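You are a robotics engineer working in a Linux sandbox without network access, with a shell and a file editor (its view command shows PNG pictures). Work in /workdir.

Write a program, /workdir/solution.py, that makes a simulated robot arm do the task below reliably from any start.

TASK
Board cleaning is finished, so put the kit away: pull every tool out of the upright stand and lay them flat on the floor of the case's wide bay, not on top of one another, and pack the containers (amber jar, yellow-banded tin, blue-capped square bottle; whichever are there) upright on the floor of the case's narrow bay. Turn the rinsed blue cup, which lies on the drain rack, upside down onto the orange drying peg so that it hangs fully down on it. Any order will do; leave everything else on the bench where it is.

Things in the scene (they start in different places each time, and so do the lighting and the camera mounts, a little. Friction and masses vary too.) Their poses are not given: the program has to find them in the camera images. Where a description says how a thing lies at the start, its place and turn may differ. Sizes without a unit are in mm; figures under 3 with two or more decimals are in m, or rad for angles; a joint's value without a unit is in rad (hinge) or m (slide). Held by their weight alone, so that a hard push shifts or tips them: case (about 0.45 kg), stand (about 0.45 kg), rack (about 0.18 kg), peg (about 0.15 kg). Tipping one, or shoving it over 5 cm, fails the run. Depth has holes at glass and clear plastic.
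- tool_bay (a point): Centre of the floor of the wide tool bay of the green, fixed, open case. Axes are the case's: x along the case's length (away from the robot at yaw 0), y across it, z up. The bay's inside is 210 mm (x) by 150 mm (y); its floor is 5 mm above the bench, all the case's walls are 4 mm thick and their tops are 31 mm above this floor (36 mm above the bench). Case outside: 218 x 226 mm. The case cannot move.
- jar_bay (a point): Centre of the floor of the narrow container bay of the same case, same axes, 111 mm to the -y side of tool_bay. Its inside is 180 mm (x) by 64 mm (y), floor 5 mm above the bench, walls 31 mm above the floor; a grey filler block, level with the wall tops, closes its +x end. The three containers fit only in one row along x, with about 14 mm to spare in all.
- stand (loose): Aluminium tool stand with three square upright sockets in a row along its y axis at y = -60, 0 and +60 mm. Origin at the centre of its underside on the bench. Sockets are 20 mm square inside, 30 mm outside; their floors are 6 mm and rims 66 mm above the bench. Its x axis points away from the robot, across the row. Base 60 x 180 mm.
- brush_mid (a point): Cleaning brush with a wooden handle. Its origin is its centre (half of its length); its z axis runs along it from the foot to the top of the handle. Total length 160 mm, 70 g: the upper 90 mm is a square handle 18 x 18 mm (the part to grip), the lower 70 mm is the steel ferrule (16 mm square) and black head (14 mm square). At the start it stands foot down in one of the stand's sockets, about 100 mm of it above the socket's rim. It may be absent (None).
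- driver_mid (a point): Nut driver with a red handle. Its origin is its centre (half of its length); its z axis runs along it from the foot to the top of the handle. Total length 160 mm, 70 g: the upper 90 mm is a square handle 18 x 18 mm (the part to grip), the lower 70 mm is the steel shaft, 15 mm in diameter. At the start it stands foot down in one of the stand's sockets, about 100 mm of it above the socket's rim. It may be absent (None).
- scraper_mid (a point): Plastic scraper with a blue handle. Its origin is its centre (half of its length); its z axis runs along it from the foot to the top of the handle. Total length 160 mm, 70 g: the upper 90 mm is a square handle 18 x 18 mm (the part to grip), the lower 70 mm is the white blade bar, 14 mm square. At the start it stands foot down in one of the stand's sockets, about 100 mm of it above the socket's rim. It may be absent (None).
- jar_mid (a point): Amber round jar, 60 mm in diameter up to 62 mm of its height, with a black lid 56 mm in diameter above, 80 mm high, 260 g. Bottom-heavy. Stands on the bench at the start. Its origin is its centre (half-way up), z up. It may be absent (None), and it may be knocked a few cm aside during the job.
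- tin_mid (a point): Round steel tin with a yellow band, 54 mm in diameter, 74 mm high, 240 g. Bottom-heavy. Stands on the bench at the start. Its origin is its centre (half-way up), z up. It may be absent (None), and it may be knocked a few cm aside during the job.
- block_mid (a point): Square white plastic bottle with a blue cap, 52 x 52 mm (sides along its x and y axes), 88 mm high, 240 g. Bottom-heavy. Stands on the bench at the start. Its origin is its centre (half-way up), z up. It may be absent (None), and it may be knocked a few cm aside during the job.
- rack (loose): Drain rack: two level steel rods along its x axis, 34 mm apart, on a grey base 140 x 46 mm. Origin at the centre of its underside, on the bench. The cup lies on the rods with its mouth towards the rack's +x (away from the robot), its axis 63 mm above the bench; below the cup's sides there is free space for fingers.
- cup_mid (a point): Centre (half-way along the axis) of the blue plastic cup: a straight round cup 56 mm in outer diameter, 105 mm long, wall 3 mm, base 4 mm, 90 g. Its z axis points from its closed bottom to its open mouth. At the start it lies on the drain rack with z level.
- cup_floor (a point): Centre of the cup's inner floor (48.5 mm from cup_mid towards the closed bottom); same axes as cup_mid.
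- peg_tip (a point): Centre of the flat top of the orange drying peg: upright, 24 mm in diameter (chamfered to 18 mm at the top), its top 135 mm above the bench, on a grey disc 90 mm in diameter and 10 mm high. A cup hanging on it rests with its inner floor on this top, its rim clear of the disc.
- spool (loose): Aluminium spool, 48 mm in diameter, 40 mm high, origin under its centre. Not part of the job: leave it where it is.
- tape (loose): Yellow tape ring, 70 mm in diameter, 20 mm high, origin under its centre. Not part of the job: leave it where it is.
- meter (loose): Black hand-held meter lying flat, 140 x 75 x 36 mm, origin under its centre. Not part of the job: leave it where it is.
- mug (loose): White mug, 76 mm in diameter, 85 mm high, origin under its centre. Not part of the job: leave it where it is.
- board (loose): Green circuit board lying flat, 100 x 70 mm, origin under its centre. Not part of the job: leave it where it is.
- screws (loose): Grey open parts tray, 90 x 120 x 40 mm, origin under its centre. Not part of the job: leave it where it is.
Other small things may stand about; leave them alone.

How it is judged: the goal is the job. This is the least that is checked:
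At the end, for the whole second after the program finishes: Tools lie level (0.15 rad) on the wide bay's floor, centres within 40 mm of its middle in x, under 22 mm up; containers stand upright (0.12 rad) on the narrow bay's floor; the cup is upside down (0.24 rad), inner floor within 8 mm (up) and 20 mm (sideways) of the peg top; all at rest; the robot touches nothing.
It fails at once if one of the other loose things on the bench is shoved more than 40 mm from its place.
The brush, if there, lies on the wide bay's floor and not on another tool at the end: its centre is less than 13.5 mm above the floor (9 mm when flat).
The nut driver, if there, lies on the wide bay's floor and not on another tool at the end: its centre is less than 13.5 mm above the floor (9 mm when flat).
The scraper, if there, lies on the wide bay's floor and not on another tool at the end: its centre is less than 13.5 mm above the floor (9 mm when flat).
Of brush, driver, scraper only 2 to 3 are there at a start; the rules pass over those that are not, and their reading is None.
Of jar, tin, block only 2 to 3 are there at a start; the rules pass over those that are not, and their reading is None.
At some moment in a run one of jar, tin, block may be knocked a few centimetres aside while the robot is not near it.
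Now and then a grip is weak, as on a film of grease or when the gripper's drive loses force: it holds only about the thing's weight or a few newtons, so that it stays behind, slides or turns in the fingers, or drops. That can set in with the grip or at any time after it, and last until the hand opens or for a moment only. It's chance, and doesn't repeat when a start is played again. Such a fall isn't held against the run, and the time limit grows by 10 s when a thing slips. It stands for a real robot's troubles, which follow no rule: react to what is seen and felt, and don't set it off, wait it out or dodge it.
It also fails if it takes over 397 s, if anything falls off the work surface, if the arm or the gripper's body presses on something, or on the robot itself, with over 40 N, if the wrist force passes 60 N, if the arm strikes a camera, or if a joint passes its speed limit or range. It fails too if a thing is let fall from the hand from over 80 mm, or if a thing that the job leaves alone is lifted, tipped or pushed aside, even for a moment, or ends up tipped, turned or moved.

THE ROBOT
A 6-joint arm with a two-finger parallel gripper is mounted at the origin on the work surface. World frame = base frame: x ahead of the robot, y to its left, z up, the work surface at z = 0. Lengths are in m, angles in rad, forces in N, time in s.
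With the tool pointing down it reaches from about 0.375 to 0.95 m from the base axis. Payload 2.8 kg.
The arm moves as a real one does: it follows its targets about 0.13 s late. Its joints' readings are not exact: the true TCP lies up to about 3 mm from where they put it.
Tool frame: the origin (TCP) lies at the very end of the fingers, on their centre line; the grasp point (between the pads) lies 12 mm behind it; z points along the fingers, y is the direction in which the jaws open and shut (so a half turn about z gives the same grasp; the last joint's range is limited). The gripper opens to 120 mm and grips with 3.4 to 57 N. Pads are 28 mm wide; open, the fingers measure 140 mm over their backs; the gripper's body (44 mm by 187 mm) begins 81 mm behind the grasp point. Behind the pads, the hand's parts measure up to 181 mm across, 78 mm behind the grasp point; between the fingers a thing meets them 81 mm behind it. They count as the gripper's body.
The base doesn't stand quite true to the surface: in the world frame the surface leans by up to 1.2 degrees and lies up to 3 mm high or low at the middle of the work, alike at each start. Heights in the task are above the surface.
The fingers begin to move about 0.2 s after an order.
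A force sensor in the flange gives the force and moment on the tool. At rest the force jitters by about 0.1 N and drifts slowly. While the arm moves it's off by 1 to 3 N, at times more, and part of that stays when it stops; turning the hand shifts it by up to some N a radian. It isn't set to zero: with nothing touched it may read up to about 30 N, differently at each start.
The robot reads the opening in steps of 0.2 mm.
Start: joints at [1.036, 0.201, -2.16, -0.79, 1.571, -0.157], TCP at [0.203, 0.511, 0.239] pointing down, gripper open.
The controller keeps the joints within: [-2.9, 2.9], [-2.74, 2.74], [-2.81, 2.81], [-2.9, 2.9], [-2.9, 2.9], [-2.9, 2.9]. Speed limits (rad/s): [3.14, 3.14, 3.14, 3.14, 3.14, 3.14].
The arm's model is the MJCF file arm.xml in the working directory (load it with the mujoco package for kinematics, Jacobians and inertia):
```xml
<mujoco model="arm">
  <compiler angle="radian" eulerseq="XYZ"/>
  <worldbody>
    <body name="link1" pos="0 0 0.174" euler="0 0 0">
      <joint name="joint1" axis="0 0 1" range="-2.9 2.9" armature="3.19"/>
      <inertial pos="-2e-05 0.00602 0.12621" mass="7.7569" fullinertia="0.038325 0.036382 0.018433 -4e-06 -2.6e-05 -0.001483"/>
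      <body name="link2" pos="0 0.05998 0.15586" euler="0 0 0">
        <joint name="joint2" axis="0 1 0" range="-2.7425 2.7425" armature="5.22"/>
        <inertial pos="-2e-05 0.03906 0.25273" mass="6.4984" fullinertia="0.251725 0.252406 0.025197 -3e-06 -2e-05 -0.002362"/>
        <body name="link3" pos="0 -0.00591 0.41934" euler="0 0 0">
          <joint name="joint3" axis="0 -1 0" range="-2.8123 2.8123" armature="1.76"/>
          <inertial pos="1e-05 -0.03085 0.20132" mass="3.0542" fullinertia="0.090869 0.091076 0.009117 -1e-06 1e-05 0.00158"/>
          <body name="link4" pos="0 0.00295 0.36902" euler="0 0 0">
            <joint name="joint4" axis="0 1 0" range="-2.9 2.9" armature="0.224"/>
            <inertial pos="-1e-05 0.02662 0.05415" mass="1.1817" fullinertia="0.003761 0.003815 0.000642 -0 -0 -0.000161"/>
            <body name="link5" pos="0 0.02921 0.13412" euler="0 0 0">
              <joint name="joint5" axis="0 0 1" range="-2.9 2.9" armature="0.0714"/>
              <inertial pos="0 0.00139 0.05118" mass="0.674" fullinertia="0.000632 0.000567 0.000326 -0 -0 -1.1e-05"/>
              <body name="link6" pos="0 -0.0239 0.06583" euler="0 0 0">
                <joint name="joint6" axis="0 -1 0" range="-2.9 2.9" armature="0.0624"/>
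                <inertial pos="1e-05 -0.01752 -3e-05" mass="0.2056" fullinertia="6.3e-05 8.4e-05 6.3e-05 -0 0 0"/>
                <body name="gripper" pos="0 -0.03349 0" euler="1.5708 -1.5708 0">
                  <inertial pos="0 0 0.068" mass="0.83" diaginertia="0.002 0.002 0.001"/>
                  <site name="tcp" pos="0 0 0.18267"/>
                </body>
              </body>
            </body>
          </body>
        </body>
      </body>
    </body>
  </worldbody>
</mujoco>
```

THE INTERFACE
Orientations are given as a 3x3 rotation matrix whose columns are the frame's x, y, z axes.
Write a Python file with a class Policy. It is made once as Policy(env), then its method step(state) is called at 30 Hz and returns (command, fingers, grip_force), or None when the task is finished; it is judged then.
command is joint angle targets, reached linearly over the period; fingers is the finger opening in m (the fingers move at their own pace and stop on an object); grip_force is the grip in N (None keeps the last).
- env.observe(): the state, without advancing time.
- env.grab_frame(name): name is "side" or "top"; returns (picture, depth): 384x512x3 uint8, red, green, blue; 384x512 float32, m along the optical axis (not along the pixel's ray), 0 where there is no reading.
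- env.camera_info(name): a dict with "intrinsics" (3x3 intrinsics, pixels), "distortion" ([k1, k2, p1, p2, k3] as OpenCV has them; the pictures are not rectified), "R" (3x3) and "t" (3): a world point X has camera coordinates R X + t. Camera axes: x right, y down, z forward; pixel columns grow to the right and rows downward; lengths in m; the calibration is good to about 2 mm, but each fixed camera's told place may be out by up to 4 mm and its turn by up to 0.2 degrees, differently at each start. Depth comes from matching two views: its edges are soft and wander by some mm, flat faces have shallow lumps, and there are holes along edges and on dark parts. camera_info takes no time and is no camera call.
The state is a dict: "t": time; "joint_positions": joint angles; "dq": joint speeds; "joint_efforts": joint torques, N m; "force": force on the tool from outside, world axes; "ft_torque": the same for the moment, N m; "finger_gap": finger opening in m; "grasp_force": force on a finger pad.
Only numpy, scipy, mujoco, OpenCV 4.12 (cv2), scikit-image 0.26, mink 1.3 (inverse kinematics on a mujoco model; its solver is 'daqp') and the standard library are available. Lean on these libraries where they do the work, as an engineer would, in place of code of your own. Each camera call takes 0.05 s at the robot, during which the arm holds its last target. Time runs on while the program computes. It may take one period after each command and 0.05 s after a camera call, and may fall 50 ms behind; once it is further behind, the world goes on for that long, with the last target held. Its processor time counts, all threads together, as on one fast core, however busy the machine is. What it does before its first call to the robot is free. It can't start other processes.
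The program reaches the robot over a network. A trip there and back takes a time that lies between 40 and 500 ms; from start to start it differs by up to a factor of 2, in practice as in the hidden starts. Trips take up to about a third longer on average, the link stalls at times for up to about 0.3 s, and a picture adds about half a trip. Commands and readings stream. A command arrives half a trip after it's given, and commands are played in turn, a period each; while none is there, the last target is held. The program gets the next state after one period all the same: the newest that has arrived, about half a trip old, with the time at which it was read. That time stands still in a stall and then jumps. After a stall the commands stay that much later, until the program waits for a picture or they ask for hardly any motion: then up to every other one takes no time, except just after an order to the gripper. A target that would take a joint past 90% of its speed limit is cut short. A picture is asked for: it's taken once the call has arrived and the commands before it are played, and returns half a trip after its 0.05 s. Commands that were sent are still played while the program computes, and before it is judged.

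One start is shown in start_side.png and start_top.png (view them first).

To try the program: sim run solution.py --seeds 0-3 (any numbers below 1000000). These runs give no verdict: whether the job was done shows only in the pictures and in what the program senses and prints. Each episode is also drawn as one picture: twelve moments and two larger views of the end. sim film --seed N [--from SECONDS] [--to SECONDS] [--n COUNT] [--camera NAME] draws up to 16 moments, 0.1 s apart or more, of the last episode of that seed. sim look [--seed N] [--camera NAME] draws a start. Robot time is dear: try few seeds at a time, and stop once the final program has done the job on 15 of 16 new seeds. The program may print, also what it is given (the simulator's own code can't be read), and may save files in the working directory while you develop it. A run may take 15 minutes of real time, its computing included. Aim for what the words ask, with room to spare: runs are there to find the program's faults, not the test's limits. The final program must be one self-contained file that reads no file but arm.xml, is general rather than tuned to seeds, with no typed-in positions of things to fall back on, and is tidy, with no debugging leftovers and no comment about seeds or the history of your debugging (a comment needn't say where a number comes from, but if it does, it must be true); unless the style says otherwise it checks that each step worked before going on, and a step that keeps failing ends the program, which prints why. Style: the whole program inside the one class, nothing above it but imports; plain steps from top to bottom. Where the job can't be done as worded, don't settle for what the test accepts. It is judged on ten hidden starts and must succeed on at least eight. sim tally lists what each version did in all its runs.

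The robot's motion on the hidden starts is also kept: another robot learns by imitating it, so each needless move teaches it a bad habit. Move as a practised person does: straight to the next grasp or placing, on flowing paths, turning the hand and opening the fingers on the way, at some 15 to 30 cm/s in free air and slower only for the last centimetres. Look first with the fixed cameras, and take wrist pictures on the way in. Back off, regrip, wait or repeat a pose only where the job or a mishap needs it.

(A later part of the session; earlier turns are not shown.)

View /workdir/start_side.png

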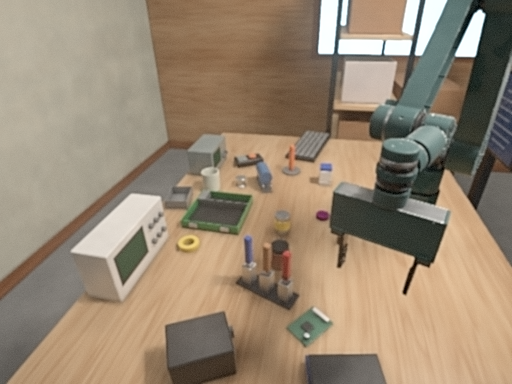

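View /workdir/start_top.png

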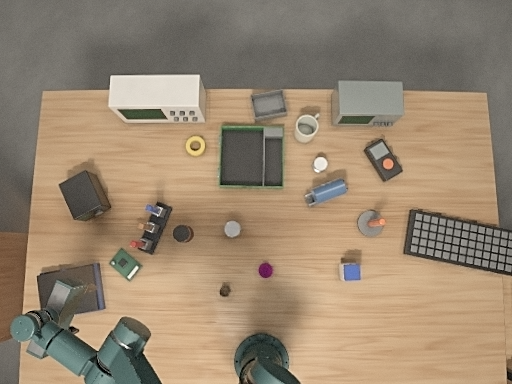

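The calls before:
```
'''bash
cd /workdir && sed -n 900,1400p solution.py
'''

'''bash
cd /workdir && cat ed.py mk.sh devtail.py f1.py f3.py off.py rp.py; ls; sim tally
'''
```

```text
        camera = self.cameras[name]
        doubt = np.linalg.norm(offset - self.offset(name, p)) / 0.003 if len(camera.sightings) > 2 else 0
        camera.sightings = np.vstack([camera.sightings, np.r_[p, offset, weight / (1 + doubt ** 4)]])

    def sight_hand(self, name, view):
        """Fits the gripper's body: sideways by its outline and its bright back plate, in range by depth."""
        p, R = self.tcp_frame(view.q)
        told = p - self.HAND_BODY_BACK * R[:, 2]
        body = self.Solid(told + self.offset(name, p), R, self.HAND_BODY)
        sight = self.axes(told - view.eye, [0, 1, 0] if name == "top" else self.UP)
        points = view.points[self.silhouette(view, [body], 3) & (view.depth > 0)]
        for reach in (0.012 if len(view.camera.sightings) < 3 else 0.004, 0.002):
            edges = [self.outline(view, self.corners(body), self.DARK)]
            if reach > 0.002:
                edges.append(self.outline(view, self.corners(body), self.ON_WOOD))
            if R[:, 2] @ sight[:, 2] > 0.35:
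                plate = self.Solid(body.p - body.half[2] * R[:, 2], R, self.HAND_PLATE)
                edges.append(self.outline(view, self.corners(plate), self.BRIGHT))
            shift, score = self.match_edges(view, np.vstack(edges), [sight[:, 0], sight[:, 1]], reach)
            body.p = body.p + sight[:, :2] @ shift
            local = abs((points - body.p) @ R)
            on_face = points[(abs(self.distance(body, points)) < 0.012) & (np.hypot(local[:, 0], local[:, 1]) > 0.04)
                             & (np.sort(local - body.half, axis=1)[:, 1] < -0.007)]
            if len(on_face) < 60 or score < 0.15:
                return
            fit = least_squares(lambda x: self.distance(body, on_face - x[0] * sight[:, 2]), [0.0],
                                loss="soft_l1", f_scale=0.002)
            body.p = body.p + fit.x[0] * sight[:, 2]
        self.add_sighting(name, p, body.p - told, (score / 0.5) ** 2)

    @staticmethod
    def project(view, points):
        camera = view.camera
        inside = (np.reshape(points, (-1, 3)) - view.eye) @ camera.R.T
        return cv2.projectPoints(inside, np.zeros(3), np.zeros(3), camera.K, camera.lens)[0][:, 0]

    def depth_beyond(self, view, points):
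        """How far behind each point the camera's reading lies; NaN where it has none."""
        seen = ndimage.map_coordinates(view.depth, self.project(view, points).T[::-1], order=0)
        return np.where(seen > 0, seen - (points - view.eye) @ view.camera.R[2], np.nan)

    def silhouette(self, view, solids, grow):
        mask = np.zeros(view.depth.shape, np.uint8)
        for solid in solids:
            hull = cv2.convexHull(np.rint(self.project(view, self.corners(solid))).astype(np.int32))
            cv2.fillConvexPoly(mask, hull, 1)
        return cv2.dilate(mask, np.ones((2 * grow + 1, 2 * grow + 1), np.uint8)) > 0

    def in_sight(self, thing, view):
        return not np.any(view.robot & self.silhouette(view, [thing], 0))

    def edge(self, view, a, b, inside, colour):
        """Samples of a straight edge: rows of place, outward normal in the picture, colour weights."""
        count = 1 + int(np.linalg.norm(b - a) / 0.004)
        points = a + np.outer((np.arange(count) + 0.5) / count, b - a)
        first, last, within = self.project(view, np.array([a, b, inside]))
        normal = (last - first)[::-1] * [1, -1] / (np.linalg.norm(last - first) + 1e-9)
        return np.c_[points, np.tile(np.r_[normal * np.sign(normal @ (first - within)), colour], (count, 1))]

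    def outline(self, view, corners, colour):
        hull = corners[cv2.convexHull(self.project(view, corners).astype(np.float32), returnPoints=False)[:, 0]]
        centre = corners.mean(axis=0)
        return np.vstack([self.edge(view, a, b, centre, colour) for a, b in zip(hull, np.roll(hull, 1, axis=0))])

    def match_edges(self, view, edge, motions, reach):
        """How much of each motion lays the edge samples best on the picture's edges, and a score."""
        pixels = self.project(view, edge[:, :3])
        shown = ~(self.depth_beyond(view, edge[:, :3]) < -0.025) & np.all((pixels > 4) & (pixels < [507, 379]), axis=1)
        if shown.sum() < 12:
            return np.zeros(len(motions)), 0.0
        gain = np.array([((self.project(view, edge[:, :3] + 0.001 * motion) - pixels) * edge[:, 3:5]).sum(axis=1)
                         for motion in motions])[:, shown] / 0.001
        edge, pixels = edge[shown], pixels[shown]
        across = (pixels[:, None] + edge[:, None, 3:5] * np.linspace(-10, 10, 201)[:, None]).astype(np.float32)
        profile = (cv2.remap(view.image, across[..., 0], across[..., 1], cv2.INTER_CUBIC) * edge[:, None, 5:]).sum(axis=2)
        fall = np.maximum(profile[:, :-10] - profile[:, 10:], 0)
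        fall /= fall.max(axis=1, keepdims=True) + 10
        best = np.zeros(len(motions))
        for span, count in ((reach, 13), (reach / 5, 9)):
            trials = best + np.array(list(itertools.product(np.linspace(-span, span, count), repeat=len(motions))))
            columns = np.clip(np.rint(10 * trials @ gain + 95).astype(int), 0, 190)
            scores = fall[np.arange(len(fall)), columns].mean(axis=1) - 2 * np.linalg.norm(trials, axis=1)
            best = trials[scores.argmax()]
        return best, scores.max()

    def settle_on_edges(self, view, solid, edges_of, turn=True, reach=0.007):
        """Slides and turns a solid on the bench until its edges lie on the picture's."""
        for reach in (reach, 0.003):
            edge = edges_of(solid)
            swing = np.cross(self.UP, edge[:, :3] - solid.p)
            lever = np.linalg.norm(swing, axis=1).mean()
            motions = [np.eye(3)[0], np.eye(3)[1]] + [swing / lever] * turn
            move, score = self.match_edges(view, edge, motions, reach)
            solid.p = solid.p + np.r_[move[:2], 0]
            if turn:
                solid.R = self.yawed(move[2] / lever) @ solid.R
        return score

    @staticmethod
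    def blobs(view, mask, least):
        """The connected patches of a mask, each with its pixels, points and footprint."""
        labels, _ = ndimage.label(mask, np.ones((3, 3)))
        found = []
        for label, box in enumerate(ndimage.find_objects(labels), 1):
            member = labels[box] == label
            if member.sum() >= least:
                points = view.points[box][member].astype(float)
                centre, size, angle = cv2.minAreaRect(points[:, :2].astype(np.float32) * 1000)
                found.append(Record(points=points, measured=view.depth[box][member] > 0,
                                    colour=np.median(view.image[box][member], axis=0),
                                    centre=np.array(centre) / 1000, top=np.percentile(points[:, 2], 90),
                                    length=max(size) / 1000, width=min(size) / 1000,
                                    yaw=np.radians(angle + 90 * (size[1] > size[0]))))
        return found

    def mark_robot(self, view):
        """Marks the pixels on and next to the robot, and those of whatever else stands on the bench."""
        x, y = view.points[..., 0], view.points[..., 1]
        mask = (view.height > 0.007) & (x > -0.1) & (x < 1.05) & (abs(y) < 0.85)
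        robot = view.height > 0.3
        low = mask & ~robot
        inside = np.zeros(low.sum(), bool)
        balls = self.robot_balls(view.q, self.state["finger_gap"])
        tree = cKDTree(view.points[low], balanced_tree=False)
        for near in tree.query_ball_point(balls[:, :3], balls[:, 3] + np.where(balls[:, 3] > 0.03, 0.02, 0.008)):
            inside[near] = True
        robot[low] = inside
        view.robot = cv2.dilate(robot.astype(np.uint8), np.ones((7, 7), np.uint8)) > 0
        view.standing = mask & ~view.robot

    # ------------------------------------------------------------------ the first look

    def survey(self):
        view = self.look("top")
        self.look("side")
        self.find_case(view)
        self.find_tools(view)
        self.find_peg(view)
        for name, half in self.CONTAINERS.items():
            container = self.Solid([0.5, 0, half[2]], np.eye(3), half, name != "bottle", name, "container")
            if self.find_upright(container, view, 1.0):
                self.things.append(container)
        self.find_cup(view)
        print("Found: " + ", ".join(thing.name for thing in self.things))

        # Whatever else stands on the bench is clutter, taken as solid from its top down.
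        points = view.points[view.standing & ~self.silhouette(view, self.fixtures + self.things, 3)]
        cells = np.unique(np.rint(points / 0.006), axis=0) * 0.006
        cells = np.vstack([cells - drop * self.UP for drop in np.arange(0, 0.3, 0.012)])
        self.clutter = cKDTree(np.unique(np.rint(cells[cells[:, 2] > 0] / 0.006), axis=0) * 0.006)

    def find_case(self, view):
        """The case is the only large patch near bench level that is not the colour of wood."""
        red, _, blue = np.moveaxis(view.image, 2, 0)
        patch = ((abs(view.height - 0.015) < 0.03) & (blue > 0.78 * red)).astype(np.uint8)
        patch = cv2.morphologyEx(patch, cv2.MORPH_CLOSE, np.ones((3, 3), np.uint8))
        patch = cv2.morphologyEx(patch, cv2.MORPH_OPEN, cv2.getStructuringElement(cv2.MORPH_ELLIPSE, (41, 41)))
        cases = [b for b in self.blobs(view, (patch > 0) & (view.depth > 0), 2000)
                 if b.width > 0.19 and b.length < 0.26 and np.median(b.points[:, 2]) < 0.012]
        if not cases:
            raise self.Stuck("the case is not to be seen")
        R = self.yawed((cases[0].yaw + np.pi / 4) % (np.pi / 2) - np.pi / 4)
        self.case = self.Solid(np.r_[cases[0].centre, 0] + 0.034 * R[:, 1], R, (0, 0, 0))
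        self.settle_on_edges(view, self.case, lambda case: self.case_rims(case, view), reach=0.014)
        parts = [((0, -0.034, 0.0025), (0.109, 0.113, 0.0025)), ((0.09, self.BAY_Y, 0.018), (0.015, 0.032, 0.018))]
        parts += [((0, y, 0.018), (0.109, 0.002, 0.018)) for y in (0.077, -0.077, -0.145)]
        parts += [((x, -0.034, 0.018), (0.002, 0.113, 0.018)) for x in (-0.107, 0.107)]
        self.case_parts = [self.Solid(self.case.p + self.case.R @ p, self.case.R, half) for p, half in parts]
        self.fixtures += self.case_parts

    def case_rims(self, case, view):
        """The wall tops' edges against the dark floors, but for those where the wall's side shows."""
        edges = []
        for a, b, facing in (((-0.105, -0.07), (-0.105, 0.07), (1, 0)), ((-0.105, -0.138), (-0.105, -0.084), (1, 0)),
                             ((0.075, -0.138), (0.075, -0.084), (-1, 0)), ((-0.1, 0.075), (0.1, 0.075), (0, -1)),
                             ((-0.1, -0.075), (0.1, -0.075), (0, 1)), ((-0.1, -0.079), (0.07, -0.079), (0, -1)),
                             ((-0.1, -0.143), (0.07, -0.143), (0, 1))):
            a, b = (case.p + case.R @ np.r_[np.add(end, np.multiply(facing, self.BLUR)), self.WALL_TOP] for end in (a, b))
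            facing = case.R @ np.r_[facing, 0]
            if facing @ (view.eye - a) < 0.04:
                edges.append(self.edge(view, a, b, a - 0.01 * facing, self.BRIGHT))
        return np.vstack(edges)

    def follow_case(self, view):
        """If a fall or a knock has shifted the case, moves it here too, with what is in it."""
        if np.mean(view.robot[self.silhouette(view, self.case_parts, 0)]) > 0.15:
            return
        old, new = self.case, self.Solid(self.case.p, self.case.R, self.case.half)
        score = self.settle_on_edges(view, new, lambda case: self.case_rims(case, view), reach=0.014)
        turn = new.R @ old.R.T
        if score > 0.5 and np.linalg.norm(new.p - old.p) + 0.1 * abs(turn[1, 0]) > 0.002:
            print(f"{self.state['t']:.1f} s, case: has been shifted")
            for solid in self.case_parts + [t for t in self.having("placed", "done") if self.floor_at(t.p)]:
                solid.p, solid.R = new.p + turn @ (solid.p - old.p), turn @ solid.R
            self.case = new

    def find_tools(self, view):
        """The handles' tops show which sockets are filled; the stand's base gives their exact row."""
        tops = np.array([b.points[b.points[:, 2] > b.top - 0.008, :2].mean(axis=0)
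                         for b in self.blobs(view, view.standing & (view.height > 0.146), 8)
                         if b.length < 0.035 and abs(b.top - 0.166) < 0.012]).reshape(-1, 2)
        tops = tops[[np.sum(np.linalg.norm(tops - top, axis=1) < 0.135) > 1 for top in tops]]
        if len(tops) < 2:
            raise self.Stuck("the tools are not to be seen")
        a, b = max(itertools.combinations(tops, 2), key=lambda pair: np.linalg.norm(pair[0] - pair[1]))
        R = self.axes(self.UP, np.r_[b - a, 0])
        bases = [self.Solid(np.r_[centre, 0.003], R, (0.03, 0.09, 0.003))
                 for centre in ([(a + b) / 2] if np.linalg.norm(b - a) > 0.09 else [a, b])]
        base = max(bases, key=lambda solid: self.settle_on_edges(
            view, solid, lambda s: self.outline(view, self.corners(s), self.DARK)))
        self.sockets = [self.Solid(base.p + base.R @ [0, y, 0.03], base.R, (0.015, 0.015, 0.033))
                        for y in (-0.06, 0, 0.06)]
        self.fixtures += [base] + self.sockets
        for number, top in enumerate(tops, 1):
            self.things.append(self.Solid(*self.in_socket(top), self.TOOL, False, f"tool {number}", "tool"))

    def in_socket(self, near):
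        """The pose of a tool that stands in the nearest socket."""
        socket = min(self.sockets, key=lambda s: np.linalg.norm(s.p[:2] - near))
        return np.r_[socket.p[:2], 0.006 + self.TOOL[2]], socket.R

    def find_peg(self, view):
        tips = [b for b in self.blobs(view, view.standing & (view.height > 0.115), 12)
                if b.length < 0.04 and abs(b.top - self.PEG_TOP) < 0.01 and b.colour[0] > 1.4 * b.colour[2]]
        if not tips:
            raise self.Stuck("the peg is not to be seen")
        centre = tips[0].points[:, :2].mean(axis=0)
        self.disc = self.Solid(np.r_[centre, 0.005], np.eye(3), (0.045, 0.045, 0.005), True)
        self.peg = self.Solid(np.r_[centre, self.PEG_TOP / 2], np.eye(3), (0.012, 0.012, self.PEG_TOP / 2), True)
        self.fixtures += [self.disc, self.peg]
        self.follow_peg(view)

    def follow_peg(self, view):
        """Places the peg exactly, by the rim of its disc."""
        if self.in_sight(self.disc, view):
            self.settle_on_edges(view, self.disc, lambda s: self.outline(view, self.corners(s), self.ON_WOOD),
                                 turn=False, reach=0.012)
            self.peg.p[:2] = self.disc.p[:2]

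    def find_cup(self, view):
        blue = view.image[..., 2] > 1.15 * view.image[..., 0]
        mask = view.standing & blue & (view.height > 0.068) & ~self.silhouette(view, self.things, 1)
        cups = [b for b in self.blobs(view, mask, 150) if abs(b.length - 0.105) < 0.025 and b.width < 0.075]
        if not cups:
            raise self.Stuck("the cup is not to be seen")
        mouth = self.yawed(cups[0].yaw)[:, 0]
        mouth = mouth * np.sign(mouth[:2] @ cups[0].centre)
        cup = self.Solid(np.r_[cups[0].centre, 0.063], self.axes(mouth, np.cross(self.UP, mouth)), self.CUP, True, "cup", "cup")
        self.settle_on_edges(view, cup, lambda s: self.outline(view, self.corners(s), self.ON_WOOD))
        self.things.append(cup)
        self.fixtures.append(self.Solid(np.r_[(cup.p - 0.012 * mouth)[:2], 0.019], cup.R, (0.019, 0.023, 0.072)))

    # ------------------------------------------------------------------ finding things again

    def lid_of(self, thing):
        half = np.r_[thing.half[:2] - 0.002 * (thing.name == "jar"), 0]
        return self.Solid(thing.p + thing.half[2] * thing.R[:, 2], thing.R, half, thing.round)

    def floor_at(self, points):
        """The height of the bench, or of the case's floor, under the points."""
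        x, y, _ = np.moveaxis((points - self.case.p) @ self.case.R, -1, 0)
        return self.FLOOR * ((abs(x) < 0.109) & (abs(y + 0.034) < 0.113))

    def find_upright(self, thing, view, within):
        """Finds a standing container by the height, size and colour of its top."""
        width, height = 2 * thing.half[[0, 2]]
        mask = abs(view.height - height - 0.002) < 0.008
        mask[mask] = abs(view.height[mask] - self.floor_at(view.points[mask]) - height) < 0.005
        packed = [self.lid_of(t) for t in self.having("placed", "done", kind="container") if t is not thing]
        mask = ndimage.binary_opening(mask & ~self.silhouette(view, packed, 1), np.ones((3, 3)))
        found = []
        for blob in self.blobs(view, mask, 60):
            centre = blob.points.mean(axis=0)
            wrong = abs(np.median(blob.points[:, 2]) - self.floor_at(centre) - height)
            solid = np.mean(np.linalg.norm(blob.points - centre, axis=1) < 0.25 * width) > 0.15
            blueness = blob.colour[2] / blob.colour[0]
            if (blob.width > width - 0.026 and blob.length < width + 0.012 and solid and wrong < 0.0032
                    and (blueness > 1.2 if thing.name == "bottle" else 0.7 < blueness < 1.2)
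                    and np.linalg.norm((centre - thing.p)[:2]) < within):
                found.append((wrong, centre, blob))
        if not found:
            return False
        _, centre, blob = min(found, key=lambda entry: entry[0])
        thing.p, thing.R = np.r_[centre[:2], self.floor_at(centre) + height / 2], self.yawed(blob.yaw)
        lid = self.lid_of(thing)

        def rim(solid):
            edge = self.outline(view, self.corners(solid), blob.colour)
            u, v = np.rint(self.project(view, edge[:, :3]) + 2.5 * edge[:, 3:5]).astype(int).T
            contrast = blob.colour - view.image[v, u]
            edge[:, 5:] = contrast / (np.linalg.norm(contrast, axis=1, keepdims=True) + 1)
            return edge

        self.settle_on_edges(view, lid, rim, turn=not thing.round, reach=0.005)
        thing.p[:2], thing.R = lid.p[:2], lid.R
        return True

    def was_knocked(self, thing, view):
        """Checks from the side whether a standing container's top is still where it was seen."""
        level = (abs(view.height - self.top_of(thing)) < 0.005) & ~view.robot
        away = np.linalg.norm(view.points[self.unexplained(thing, view, level), :2] - thing.p[:2], axis=1)
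        there, beside = np.sum(away < 0.034), np.sum((away > 0.038) & (away < 0.13))
        return thing.R[2, 2] > 0.99 and beside > 6 + 0.3 * there

    def find(self, thing, view, within):
        """Finds a thing within some distance of where it was, however it lies."""
        if thing.kind == "container":
            if self.find_upright(thing, view, within):
                return True
            lid = self.lid_of(thing)
            if thing.status != "lost" and np.mean(abs(view.height[self.silhouette(view, [lid], 0)] - lid.p[2]) < 0.005) > 0.6:
                return True         # its top is still there, but runs together with a neighbour's
        return self.find_by_shape(thing, view, within)

    def unexplained(self, thing, view, mask):
        """Of the masked pixels, those that show nothing known but the given thing."""
        points = view.points[mask]
        mask = mask.copy()
        mask[mask] = self.clearance(np.c_[points, np.zeros(len(points))], self.obstacles(without=thing), 0.008) > 0.007
        return mask

    def fit_solid(self, solid, points, motions, through=()):
        """Moves a solid onto the points. Motions: rows of shift and turn that it is free to make.
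        Through: rows of points along rays that must pass through the solid."""
        def moved(x):
            twist = x @ motions
            return self.Solid(solid.p + twist[:3], Rotation.from_rotvec(twist[3:] / 0.05).as_matrix() @ solid.R,
                              solid.half, solid.round)

        def misfit(x):
            trial = moved(x)
            missed = self.distance(trial, through.reshape(-1, 3)).reshape(len(through), -1).min(axis=1) if len(through) else []
            return np.r_[self.distance(trial, points), np.maximum(missed, 0), 0.1 * x]

        fit = least_squares(misfit, np.zeros(len(motions)), loss="soft_l1", f_scale=0.002, x_scale=0.01, max_nfev=15)
        return moved(fit.x), np.minimum(abs(fit.fun[:-len(motions)]), 0.01).mean()

    def find_by_shape(self, thing, view, within):
        """Fits the thing's shape to the patches that nothing else accounts for."""
        mask = view.standing
        if thing.name == "jar":         # its glass gives no depth: the rays of amber holes stand in for it
            amber = (view.depth == 0) & (view.image[..., 0] > 1.3 * view.image[..., 2]) & ~view.robot
            amber = ndimage.binary_opening(amber, np.ones((3, 3)))
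            rays = view.camera.rays[amber] / view.camera.rays[amber][:, 2:]
            view = Record(**{**vars(view), "points": view.points.copy()})
            view.points[amber] = view.eye + rays * (0.05 - view.eye[2])
            mask = mask | amber
        near = np.linalg.norm(view.points[..., :2] - thing.p[:2].astype(np.float32), axis=2) < within
        mask = ndimage.binary_opening(self.unexplained(thing, view, mask & near), np.ones((3, 3)))
        fits = []
        for blob in sorted(self.blobs(view, mask, 20), key=lambda b: -len(b.points))[:3]:
            if thing.kind == "tool" and blob.top > 0.15:
                p, R = self.in_socket(blob.centre)
                if np.linalg.norm(blob.points[blob.points[:, 2] > 0.14, :2].mean(axis=0) - p[:2]) < 0.02:
                    thing.p, thing.R = p, R
                    return True
            every = 1 + len(blob.points) // 200
            points, glass = blob.points[blob.measured][::every], blob.points[~blob.measured][::every] - view.eye
            through = view.eye + glass[:, None] * np.linspace(0.97, 1.03, 7)[:, None]
            if len(points) < 12:
                continue
            flat = self.yawed(blob.yaw)
            leaning = [self.axes(self.UP + way * flat[:, 0], flat[:, 1]) for way in (0.7, -0.7) if thing.kind != "tool"]
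            for R in [flat, self.axes(flat[:, 0], flat[:, 1]), self.axes(flat[:, 1], flat[:, 0])] + leaning:
                height = abs(R[2]) @ thing.half
                if blob.top > 2 * height - 0.025:
                    start = self.Solid(np.r_[blob.centre, blob.top - height], R, thing.half, thing.round)
                    solid, misfit = self.fit_solid(start, points, np.eye(6), through)
                    if misfit < 0.005 and -0.012 < self.corners(solid)[:, 2].min():
                        aloft = max(0, self.corners(solid)[:, 2].min() - 0.008)
                        fits.append((len(blob.points) * (0.006 - misfit - 0.02 * aloft), solid))
        if not fits:
            return False
        self.adopt_fit(thing, max(fits, key=lambda fit: fit[0])[1], view)
        return True

    def adopt_fit(self, thing, solid, view):
        """Takes over a fitted pose: square to the floor if it is nearly so, and the right way round."""
        p, axis = solid.p, solid.R[:, 2] * np.sign(solid.R[:, 2] @ thing.R[:, 2])
        if abs(axis[2]) > 0.7:
            axis = axis * (np.sign(axis[2]) if thing.kind != "cup" else 1)
            thing.p, thing.R = p, self.axes(axis, solid.R[:, 1])
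            return
        rests_at = self.floor_at(p) + thing.half[0]
        if abs(axis[2]) < 0.06 + 0.1 * (thing.kind != "tool") and p[2] < rests_at + 0.002 + 0.006 * thing.round:
            p[2], axis = rests_at, axis * [1, 1, 0]
        if thing.kind == "container":   # the top end is the bluer one
            ends = p + thing.half[0] * self.UP + np.outer([0.8, -0.8], thing.half[2] * axis)
            u, v = np.rint(self.project(view, ends)).astype(int).T
            blueness = view.image[v, u, 2] / (view.image[v, u, 0] + 1)
            axis = axis if blueness[0] > blueness[1] else -axis
        flat_on_a_side = thing.round or thing.kind == "tool" or axis[2] == 0
        thing.p, thing.R = p, self.axes(axis, np.cross(self.UP, axis) if flat_on_a_side else solid.R[:, 1])

    def mouth_is_reversed(self, cup, views):
        """Whether the cameras see into the end that is taken for the bottom, or not into the mouth."""
        vote = 0.0
        for view, end in itertools.product(views, (1, -1)):
            centre = cup.p + end * cup.half[2] * cup.R[:, 2]
            facing = end * cup.R[:, 2] @ (view.eye - centre) / np.linalg.norm(view.eye - centre)
            beyond = self.depth_beyond(view, centre + self.surface((0.01, 0.01, 0), True, 0.005) @ cup.R.T)
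            beyond = beyond[beyond > -0.015]
            if facing > 0.4 and len(beyond) > 20:
                vote += end * facing * np.clip(np.median(beyond) / 0.015 - 1, -1, 1)
        return vote < -0.15

    def find_mouth(self, cup, views):
        if self.mouth_is_reversed(cup, views):
            cup.R = cup.R @ self.DOWN

    def seen_grasp(self, thing, grasp):
        """How the thing sits in the fingers; the given grasp itself if it has not shifted."""
        points, views = [], [self.look(name) for name in (("side", "top") if thing.kind == "cup" else ("side",))]
        for view in views:
            p, R = self.frame(self.hand_pose(view.q))
            x, y, z = np.moveaxis((view.points - p.astype(np.float32)) @ R.astype(np.float32), 2, 0)
            between = ((abs(y) < thing.half[1] + 0.004) & (x * x + z * z < 0.16 ** 2) & (z > -0.085) & (view.height > 0.012)
                       & ~((abs(x) < 0.018) & (z < 0.004) & (abs(y) > thing.half[1] - 0.005)))
            points.append((view.points[self.unexplained(thing, view, between)] - p) @ R)
        points = np.vstack(points)
        if len(points) < 25:
            return grasp
        points = points[::1 + len(points) // 250]
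        assumed = self.Solid(grasp.p, grasp.R, thing.half, thing.round)
        slips = np.eye(6)[[0, 2, 4]]
        best, misfit = self.fit_solid(assumed, points, slips)
        if misfit > 0.003:
            turns = Rotation.from_rotvec(np.outer([-1.2, -0.6, 0.6, 1.2], [0, 1, 0])).as_matrix()
            best, misfit = min([(best, misfit)] + [self.fit_solid(self.Solid(grasp.p, turn @ grasp.R, thing.half, thing.round),
                                                                  points, slips) for turn in turns], key=lambda fit: fit[1])
        if thing.kind == "cup" and self.mouth_is_reversed(self.Solid(p + R @ best.p, R @ best.R, thing.half), views[1:]):
            return Record(p=best.p, R=best.R @ np.diag([-1, 1, -1]))
        sideways, _, lengthways = abs((best.p - grasp.p) @ grasp.R)
        swing = thing.half[2] * np.linalg.norm(best.R[:, 2] - grasp.R[:, 2])
        if thing.kind == "cup":
            harmless = sideways + swing < 0.009 and lengthways < 0.012
        else:                           # the floor squares up a tool that is only a little askew
            harmless = swing < 0.024 and lengthways < 0.02
        if harmless:
            return grasp
        return Record(p=best.p, R=best.R)
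```

```text
s=open('solution.py').read()
def rep(a,b):
    global s
    assert s.count(a)>=1,a
    s=s.replace(a,b)
def between(a,b,new):
    global s
    i=s.index(a);j=s.index(b,i);s=s[:i]+new+s[j:]
def save(): open('solution.py','w').write(s)
(cat solution.py; echo "VERBOSE=${1:-0}"; cat devtail.py; [ -n "$2" ] && cat $2) > dev.py

import pickle, os, time, traceback
Base = Policy
class Rec:
    def __init__(s, env): s.env=env; s.frames=[]
    def camera_info(s,n): return s.env.camera_info(n)
    def observe(s): return s.env.observe()
    def grab_frame(s,n):
        f=s.env.grab_frame(n); s.frames.append((n,f,s.env.observe())); return f
class Policy(Base):
    def __init__(s, env):
        np.set_printoptions(precision=1,suppress=True,linewidth=200)
        s.rec=Rec(env); s.log=[]; s.snap=[]; s.phase=''; super().__init__(s.rec)
    def say(s,*a): print('%5.1f'%s.state['t'],*a)
    def look(s,n):
        k=len(s.cameras[n].sightings); v=super().look(n); c=s.cameras[n].sightings
        s.snap.append((s.phase,[dict(t.__dict__) for t in s.things]))
        if VERBOSE: s.say('   look',len(s.snap)-1,n,c[-1][3:6]*1e3 if len(c)>k else None)
        return v
    def choose_plan(s,w):
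        t=time.process_time(); p=super().choose_plan(w)
        (VERBOSE or p.thing.tries or time.process_time()-t>.5) and s.say('PLAN',p.thing.name,'%.2fs'%(time.process_time()-t),'tilt %.0f/%.0f'%tuple(np.degrees(np.linalg.norm(x.pose[3:5])) for x in(p.pick,p.place)),p.pick.q,p.place.q,'PARK'*bool(p.park)); return p
    def find(s,t,v,far):
        old=t.p.copy(); st=t.status; r=super().find(t,v,far)
        if st=='lost' or (st=='placed' and (VERBOSE or t.kind!='tool')) or np.linalg.norm(t.p-old)>.008: s.say('   find',len(s.snap)-1,t.name,st,r,'d',(t.p-old)@s.case.R*1e3,'p',t.p*1e3,'axis',t.R[:,2]*100)
        return r
    def seen_grasp(s,t,g):
        r=super().seen_grasp(t,g)
        if r is not g: s.say('   inhand',len(s.snap)-1,(r.p-g.p)@g.R*1e3,r.R[:,2]@g.R*100)
        return r
    def set_down(s,p):
        s.phase='down'; f=np.mean(list(s.forces)[-4:],0); r=yield from super().set_down(p); s.f0=f; return r
    def release(s,p):
        s.phase='release'; yield from super().release(p)
        s.phase='free'; return True
    def grasp(s,p):
        s.phase='grasp'; r=yield from super().grasp(p); s.phase='carry'; return r
    def step(s,st):
        try: r=super().step(st)
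        except Exception: traceback.print_exc(file=__import__('sys').stdout); r=None
        s.log.append((st,s.q.copy(),s.opening,s.phase))
        if r is None:
            s.say('END',[(t.name,t.status) for t in s.things])
            fn='/workdir/data/r%d_%d.pkl'%(time.time()%1e5,os.getpid()); print(fn)
            sn=[(a,[{k:v for k,v in t.items() if k!='aim'} for t in b]) for a,b in s.snap]
            pickle.dump(dict(log=s.log,frames=s.rec.frames,snap=sn,info={n:s.rec.camera_info(n) for n in('top','side')}),open(fn,'wb'))
        return r

Dev=Policy
class Policy(Dev):
    """Fault injection: drop each first-try thing at some share of its carry; aim the jar off-centre."""
    rng=np.random.default_rng()
    def follow(s,path,opening=None,held=None,unloaded=None):
        g=super().follow(path,opening,held,unloaded)
        at=None
        if held is not None and unloaded is None and held.tries==1 and s.rng.random()<PDROP[held.kind]:
            at=int(s.rng.uniform(.1,.9)*len(path.joints))
        i=0
        while True:
            try: next(g)
            except StopIteration as e: s.opening=0 if at is not None else s.opening; return e.value
            i+=1
            if i==at: s.opening=2*held.half[1]+.006; s.say('INJECT drop',held.name,'%.2f'%(at/len(path.joints)))
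            if at is not None and i==at+8: s.opening=0
            yield
    def targets(s,t):
        r=super().targets(t)
        if t.name=='jar' and t.tries==1: r=[(p+JOFF*s.case.R[:,1],R) for p,R in r]
        return r
PDROP={'tool':.3,'cup':1,'container':.6}
JOFF=np.random.default_rng().choice([-.005,.005])

Dev=Policy
class Policy(Dev):
    def targets(s,t):
        r=super().targets(t)
        if t.name=='jar' and t.tries<=1: r=[(p+JOFF*s.case.R[:,1],R) for p,R in r]
        return r
    def follow(s,path,opening=None,held=None,unloaded=None):
        g=super().follow(path,opening,held,unloaded);at=None
        if held is not None and unloaded is None and held.tries==1 and held.kind=='container' and held.name!='jar' and not hasattr(s,'once'):
            s.once=1;at=int(np.random.default_rng().uniform(.6,.85)*len(path.joints))
        i=0
        while True:
            try: next(g)
            except StopIteration as e: s.opening=0 if at is not None else s.opening; return e.value
            i+=1
            if i==at: s.opening=2*held.half[1]+.006; s.say('INJECT drop',held.name,'%.2f'%(at/len(path.joints)))
            if at is not None and i==at+8: s.opening=0
            yield
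JOFF=np.random.default_rng().choice([-.007,.007]);print('JOFF',JOFF)
import sys,time,importlib,itertools
from u import *
from solution import Policy
np.set_printoptions(precision=4,suppress=True,linewidth=200)
class Env:
    def __init__(s,d,k=0): s.d=d;s.k=k
    def camera_info(s,n): return s.d['info'][n]
    def observe(s): return s.d['st']
    def grab_frame(s,n): return s.d[n][s.k]
def draw(P,view,z=4,crop=(100,300,100,410),solids=None):
    a,b,c,d=crop;im=cv2.resize(view.image.astype('uint8')[a:b,c:d],None,fx=z,fy=z,interpolation=cv2.INTER_CUBIC)
    for s in solids or P.fixtures+P.things:
        C=P.corners(s);uv=(P.project(view,C)-[c,a]+.5)*z-.5
        for pts in(uv[:len(uv)//2],cv2.convexHull(uv.astype('float32'))[:,0]):
            cv2.polylines(im,[np.rint(pts*16).astype('int32')],True,(255,0,255) if s.kind else (0,255,255),1,cv2.LINE_AA,4)
    return im[...,::-1]
if __name__=='__main__':
  ims=[]
  for i in range(12):
    d=load(i);res=[]
    for k in range(4):
        P=Policy(Env(d,k));t=time.process_time();P.survey() ;t=time.process_time()-t
        res.append(np.array([np.r_[s.p[:2],np.arctan2(s.R[1,1],s.R[0,1])%(np.pi/2)*(not s.round or s.name=='cup')] for s in [P.case,P.peg]+P.things]))
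    print(i,round(t,2),P.clutter.n,'case',P.case.p,[ (np.array(c.sightings)[:,3:6]*1e3).round(1) if c.sightings else None for c in P.cameras.values()])
    print('  spread mm',(np.ptp(res,axis=0)*[1e3,1e3,57]).round(1).tolist() if len({len(r) for r in res})==1 else 'DIFF')
    print('  tops',[((t.top_seen-t.p[:2])*1e3).round(1) for t in P.things if t.kind=='tool'])
    ims.append(draw(P,P.look('top'),3))
  for j in range(2): cv2.imwrite(f'pics/{"ab"[j]}.png',np.vstack([np.hstack(ims[i:i+2]) for i in range(6*j,6*j+6,2)]))
from off import *
import io,contextlib
from types import SimpleNamespace as SN
class REnv:
    def __init__(s,d): s.d=d;s.i=0;s.st=d['frames'][0][2]
    def camera_info(s,n): return s.d['info'][n]
    def observe(s): return s.st
    def grab_frame(s,n):
        m,f,s.st=s.d['frames'][s.i];assert m==n,(m,n);s.i+=1;return f
def replay(fn):
    d=pickle.load(open(fn,'rb'));P=Policy(REnv(d))
    with contextlib.redirect_stdout(io.StringIO()):P.survey()
    return P,d
def goto(P,d,i,things=True):
    P.env.i=i;v=P.look(d['frames'][i][0]);P.q=v.q
    if things:
        for t,s in zip(P.things,d['snap'][i][1]): t.__dict__.update(s);t.aim=SN(p=t.p.copy(),offset=P.offset("top",t.p))
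    return v
def crop(P,v,solids,c,h=40,size=400):
    u,w=np.clip(P.project(v,c)[0].astype(int),h,[512-h,384-h]);return draw(P,v,size/2/h,(w-h,w+h,u-h,u+h),solids)
def sheet(ims,fn,n=4):
    ims=list(ims)+[np.zeros_like(ims[0])]*(-len(ims)%n);cv2.imwrite(fn,np.vstack([np.hstack(ims[i:i+n]) for i in range(0,len(ims),n)]))
arm.xml
capture.py
data
dev.py
devtail.py
ed.py
exp1.py
f1.py
f2.py
f3.py
h.py
hf.py
k.py
mk.sh
off.py
pics
pl.py
rp.py
seq.py
show.py
solution.py
start_side.png
start_top.png
u.py
v.py
w.py
version 1, capture.py: 2 runs, on seeds 0-1; peak wrist force 0 N, highest fall 0 mm, largest shift of a thing to be left alone 0 mm
version 2, capture.py: 10 runs, on seeds 2-11; peak wrist force 0 N, highest fall 0 mm, largest shift of a thing to be left alone 0 mm
version 3, exp1.py: 1 runs, on seeds 0; peak wrist force 34 N, highest fall 0 mm, largest shift of a thing to be left alone 0 mm
version 4, dev.py: 1 runs, on seeds 3; peak wrist force 4 N, highest fall 1 mm, largest shift of a thing to be left alone 0 mm
version 5, dev.py: 4 runs, on seeds 0-2,11; peak wrist force 17 N, highest fall 3 mm, largest shift of a thing to be left alone 3 mm
version 6, dev.py: 4 runs, on seeds 4-7; peak wrist force 9 N, highest fall 109 mm, largest shift of a thing to be left alone 2 mm
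version 7, dev.py: 4 runs, on seeds 4-7; peak wrist force 19 N, highest fall 108 mm, largest shift of a thing to be left alone 46 mm
version 8, dev.py: 4 runs, on seeds 3,6-8; peak wrist force 26 N, highest fall 3 mm, largest shift of a thing to be left alone 2 mm
version 9, dev.py: 4 runs, on seeds 0-2,8; peak wrist force 23 N, highest fall 90 mm, largest shift of a thing to be left alone 2 mm
The program as it stands hasn't run.
```

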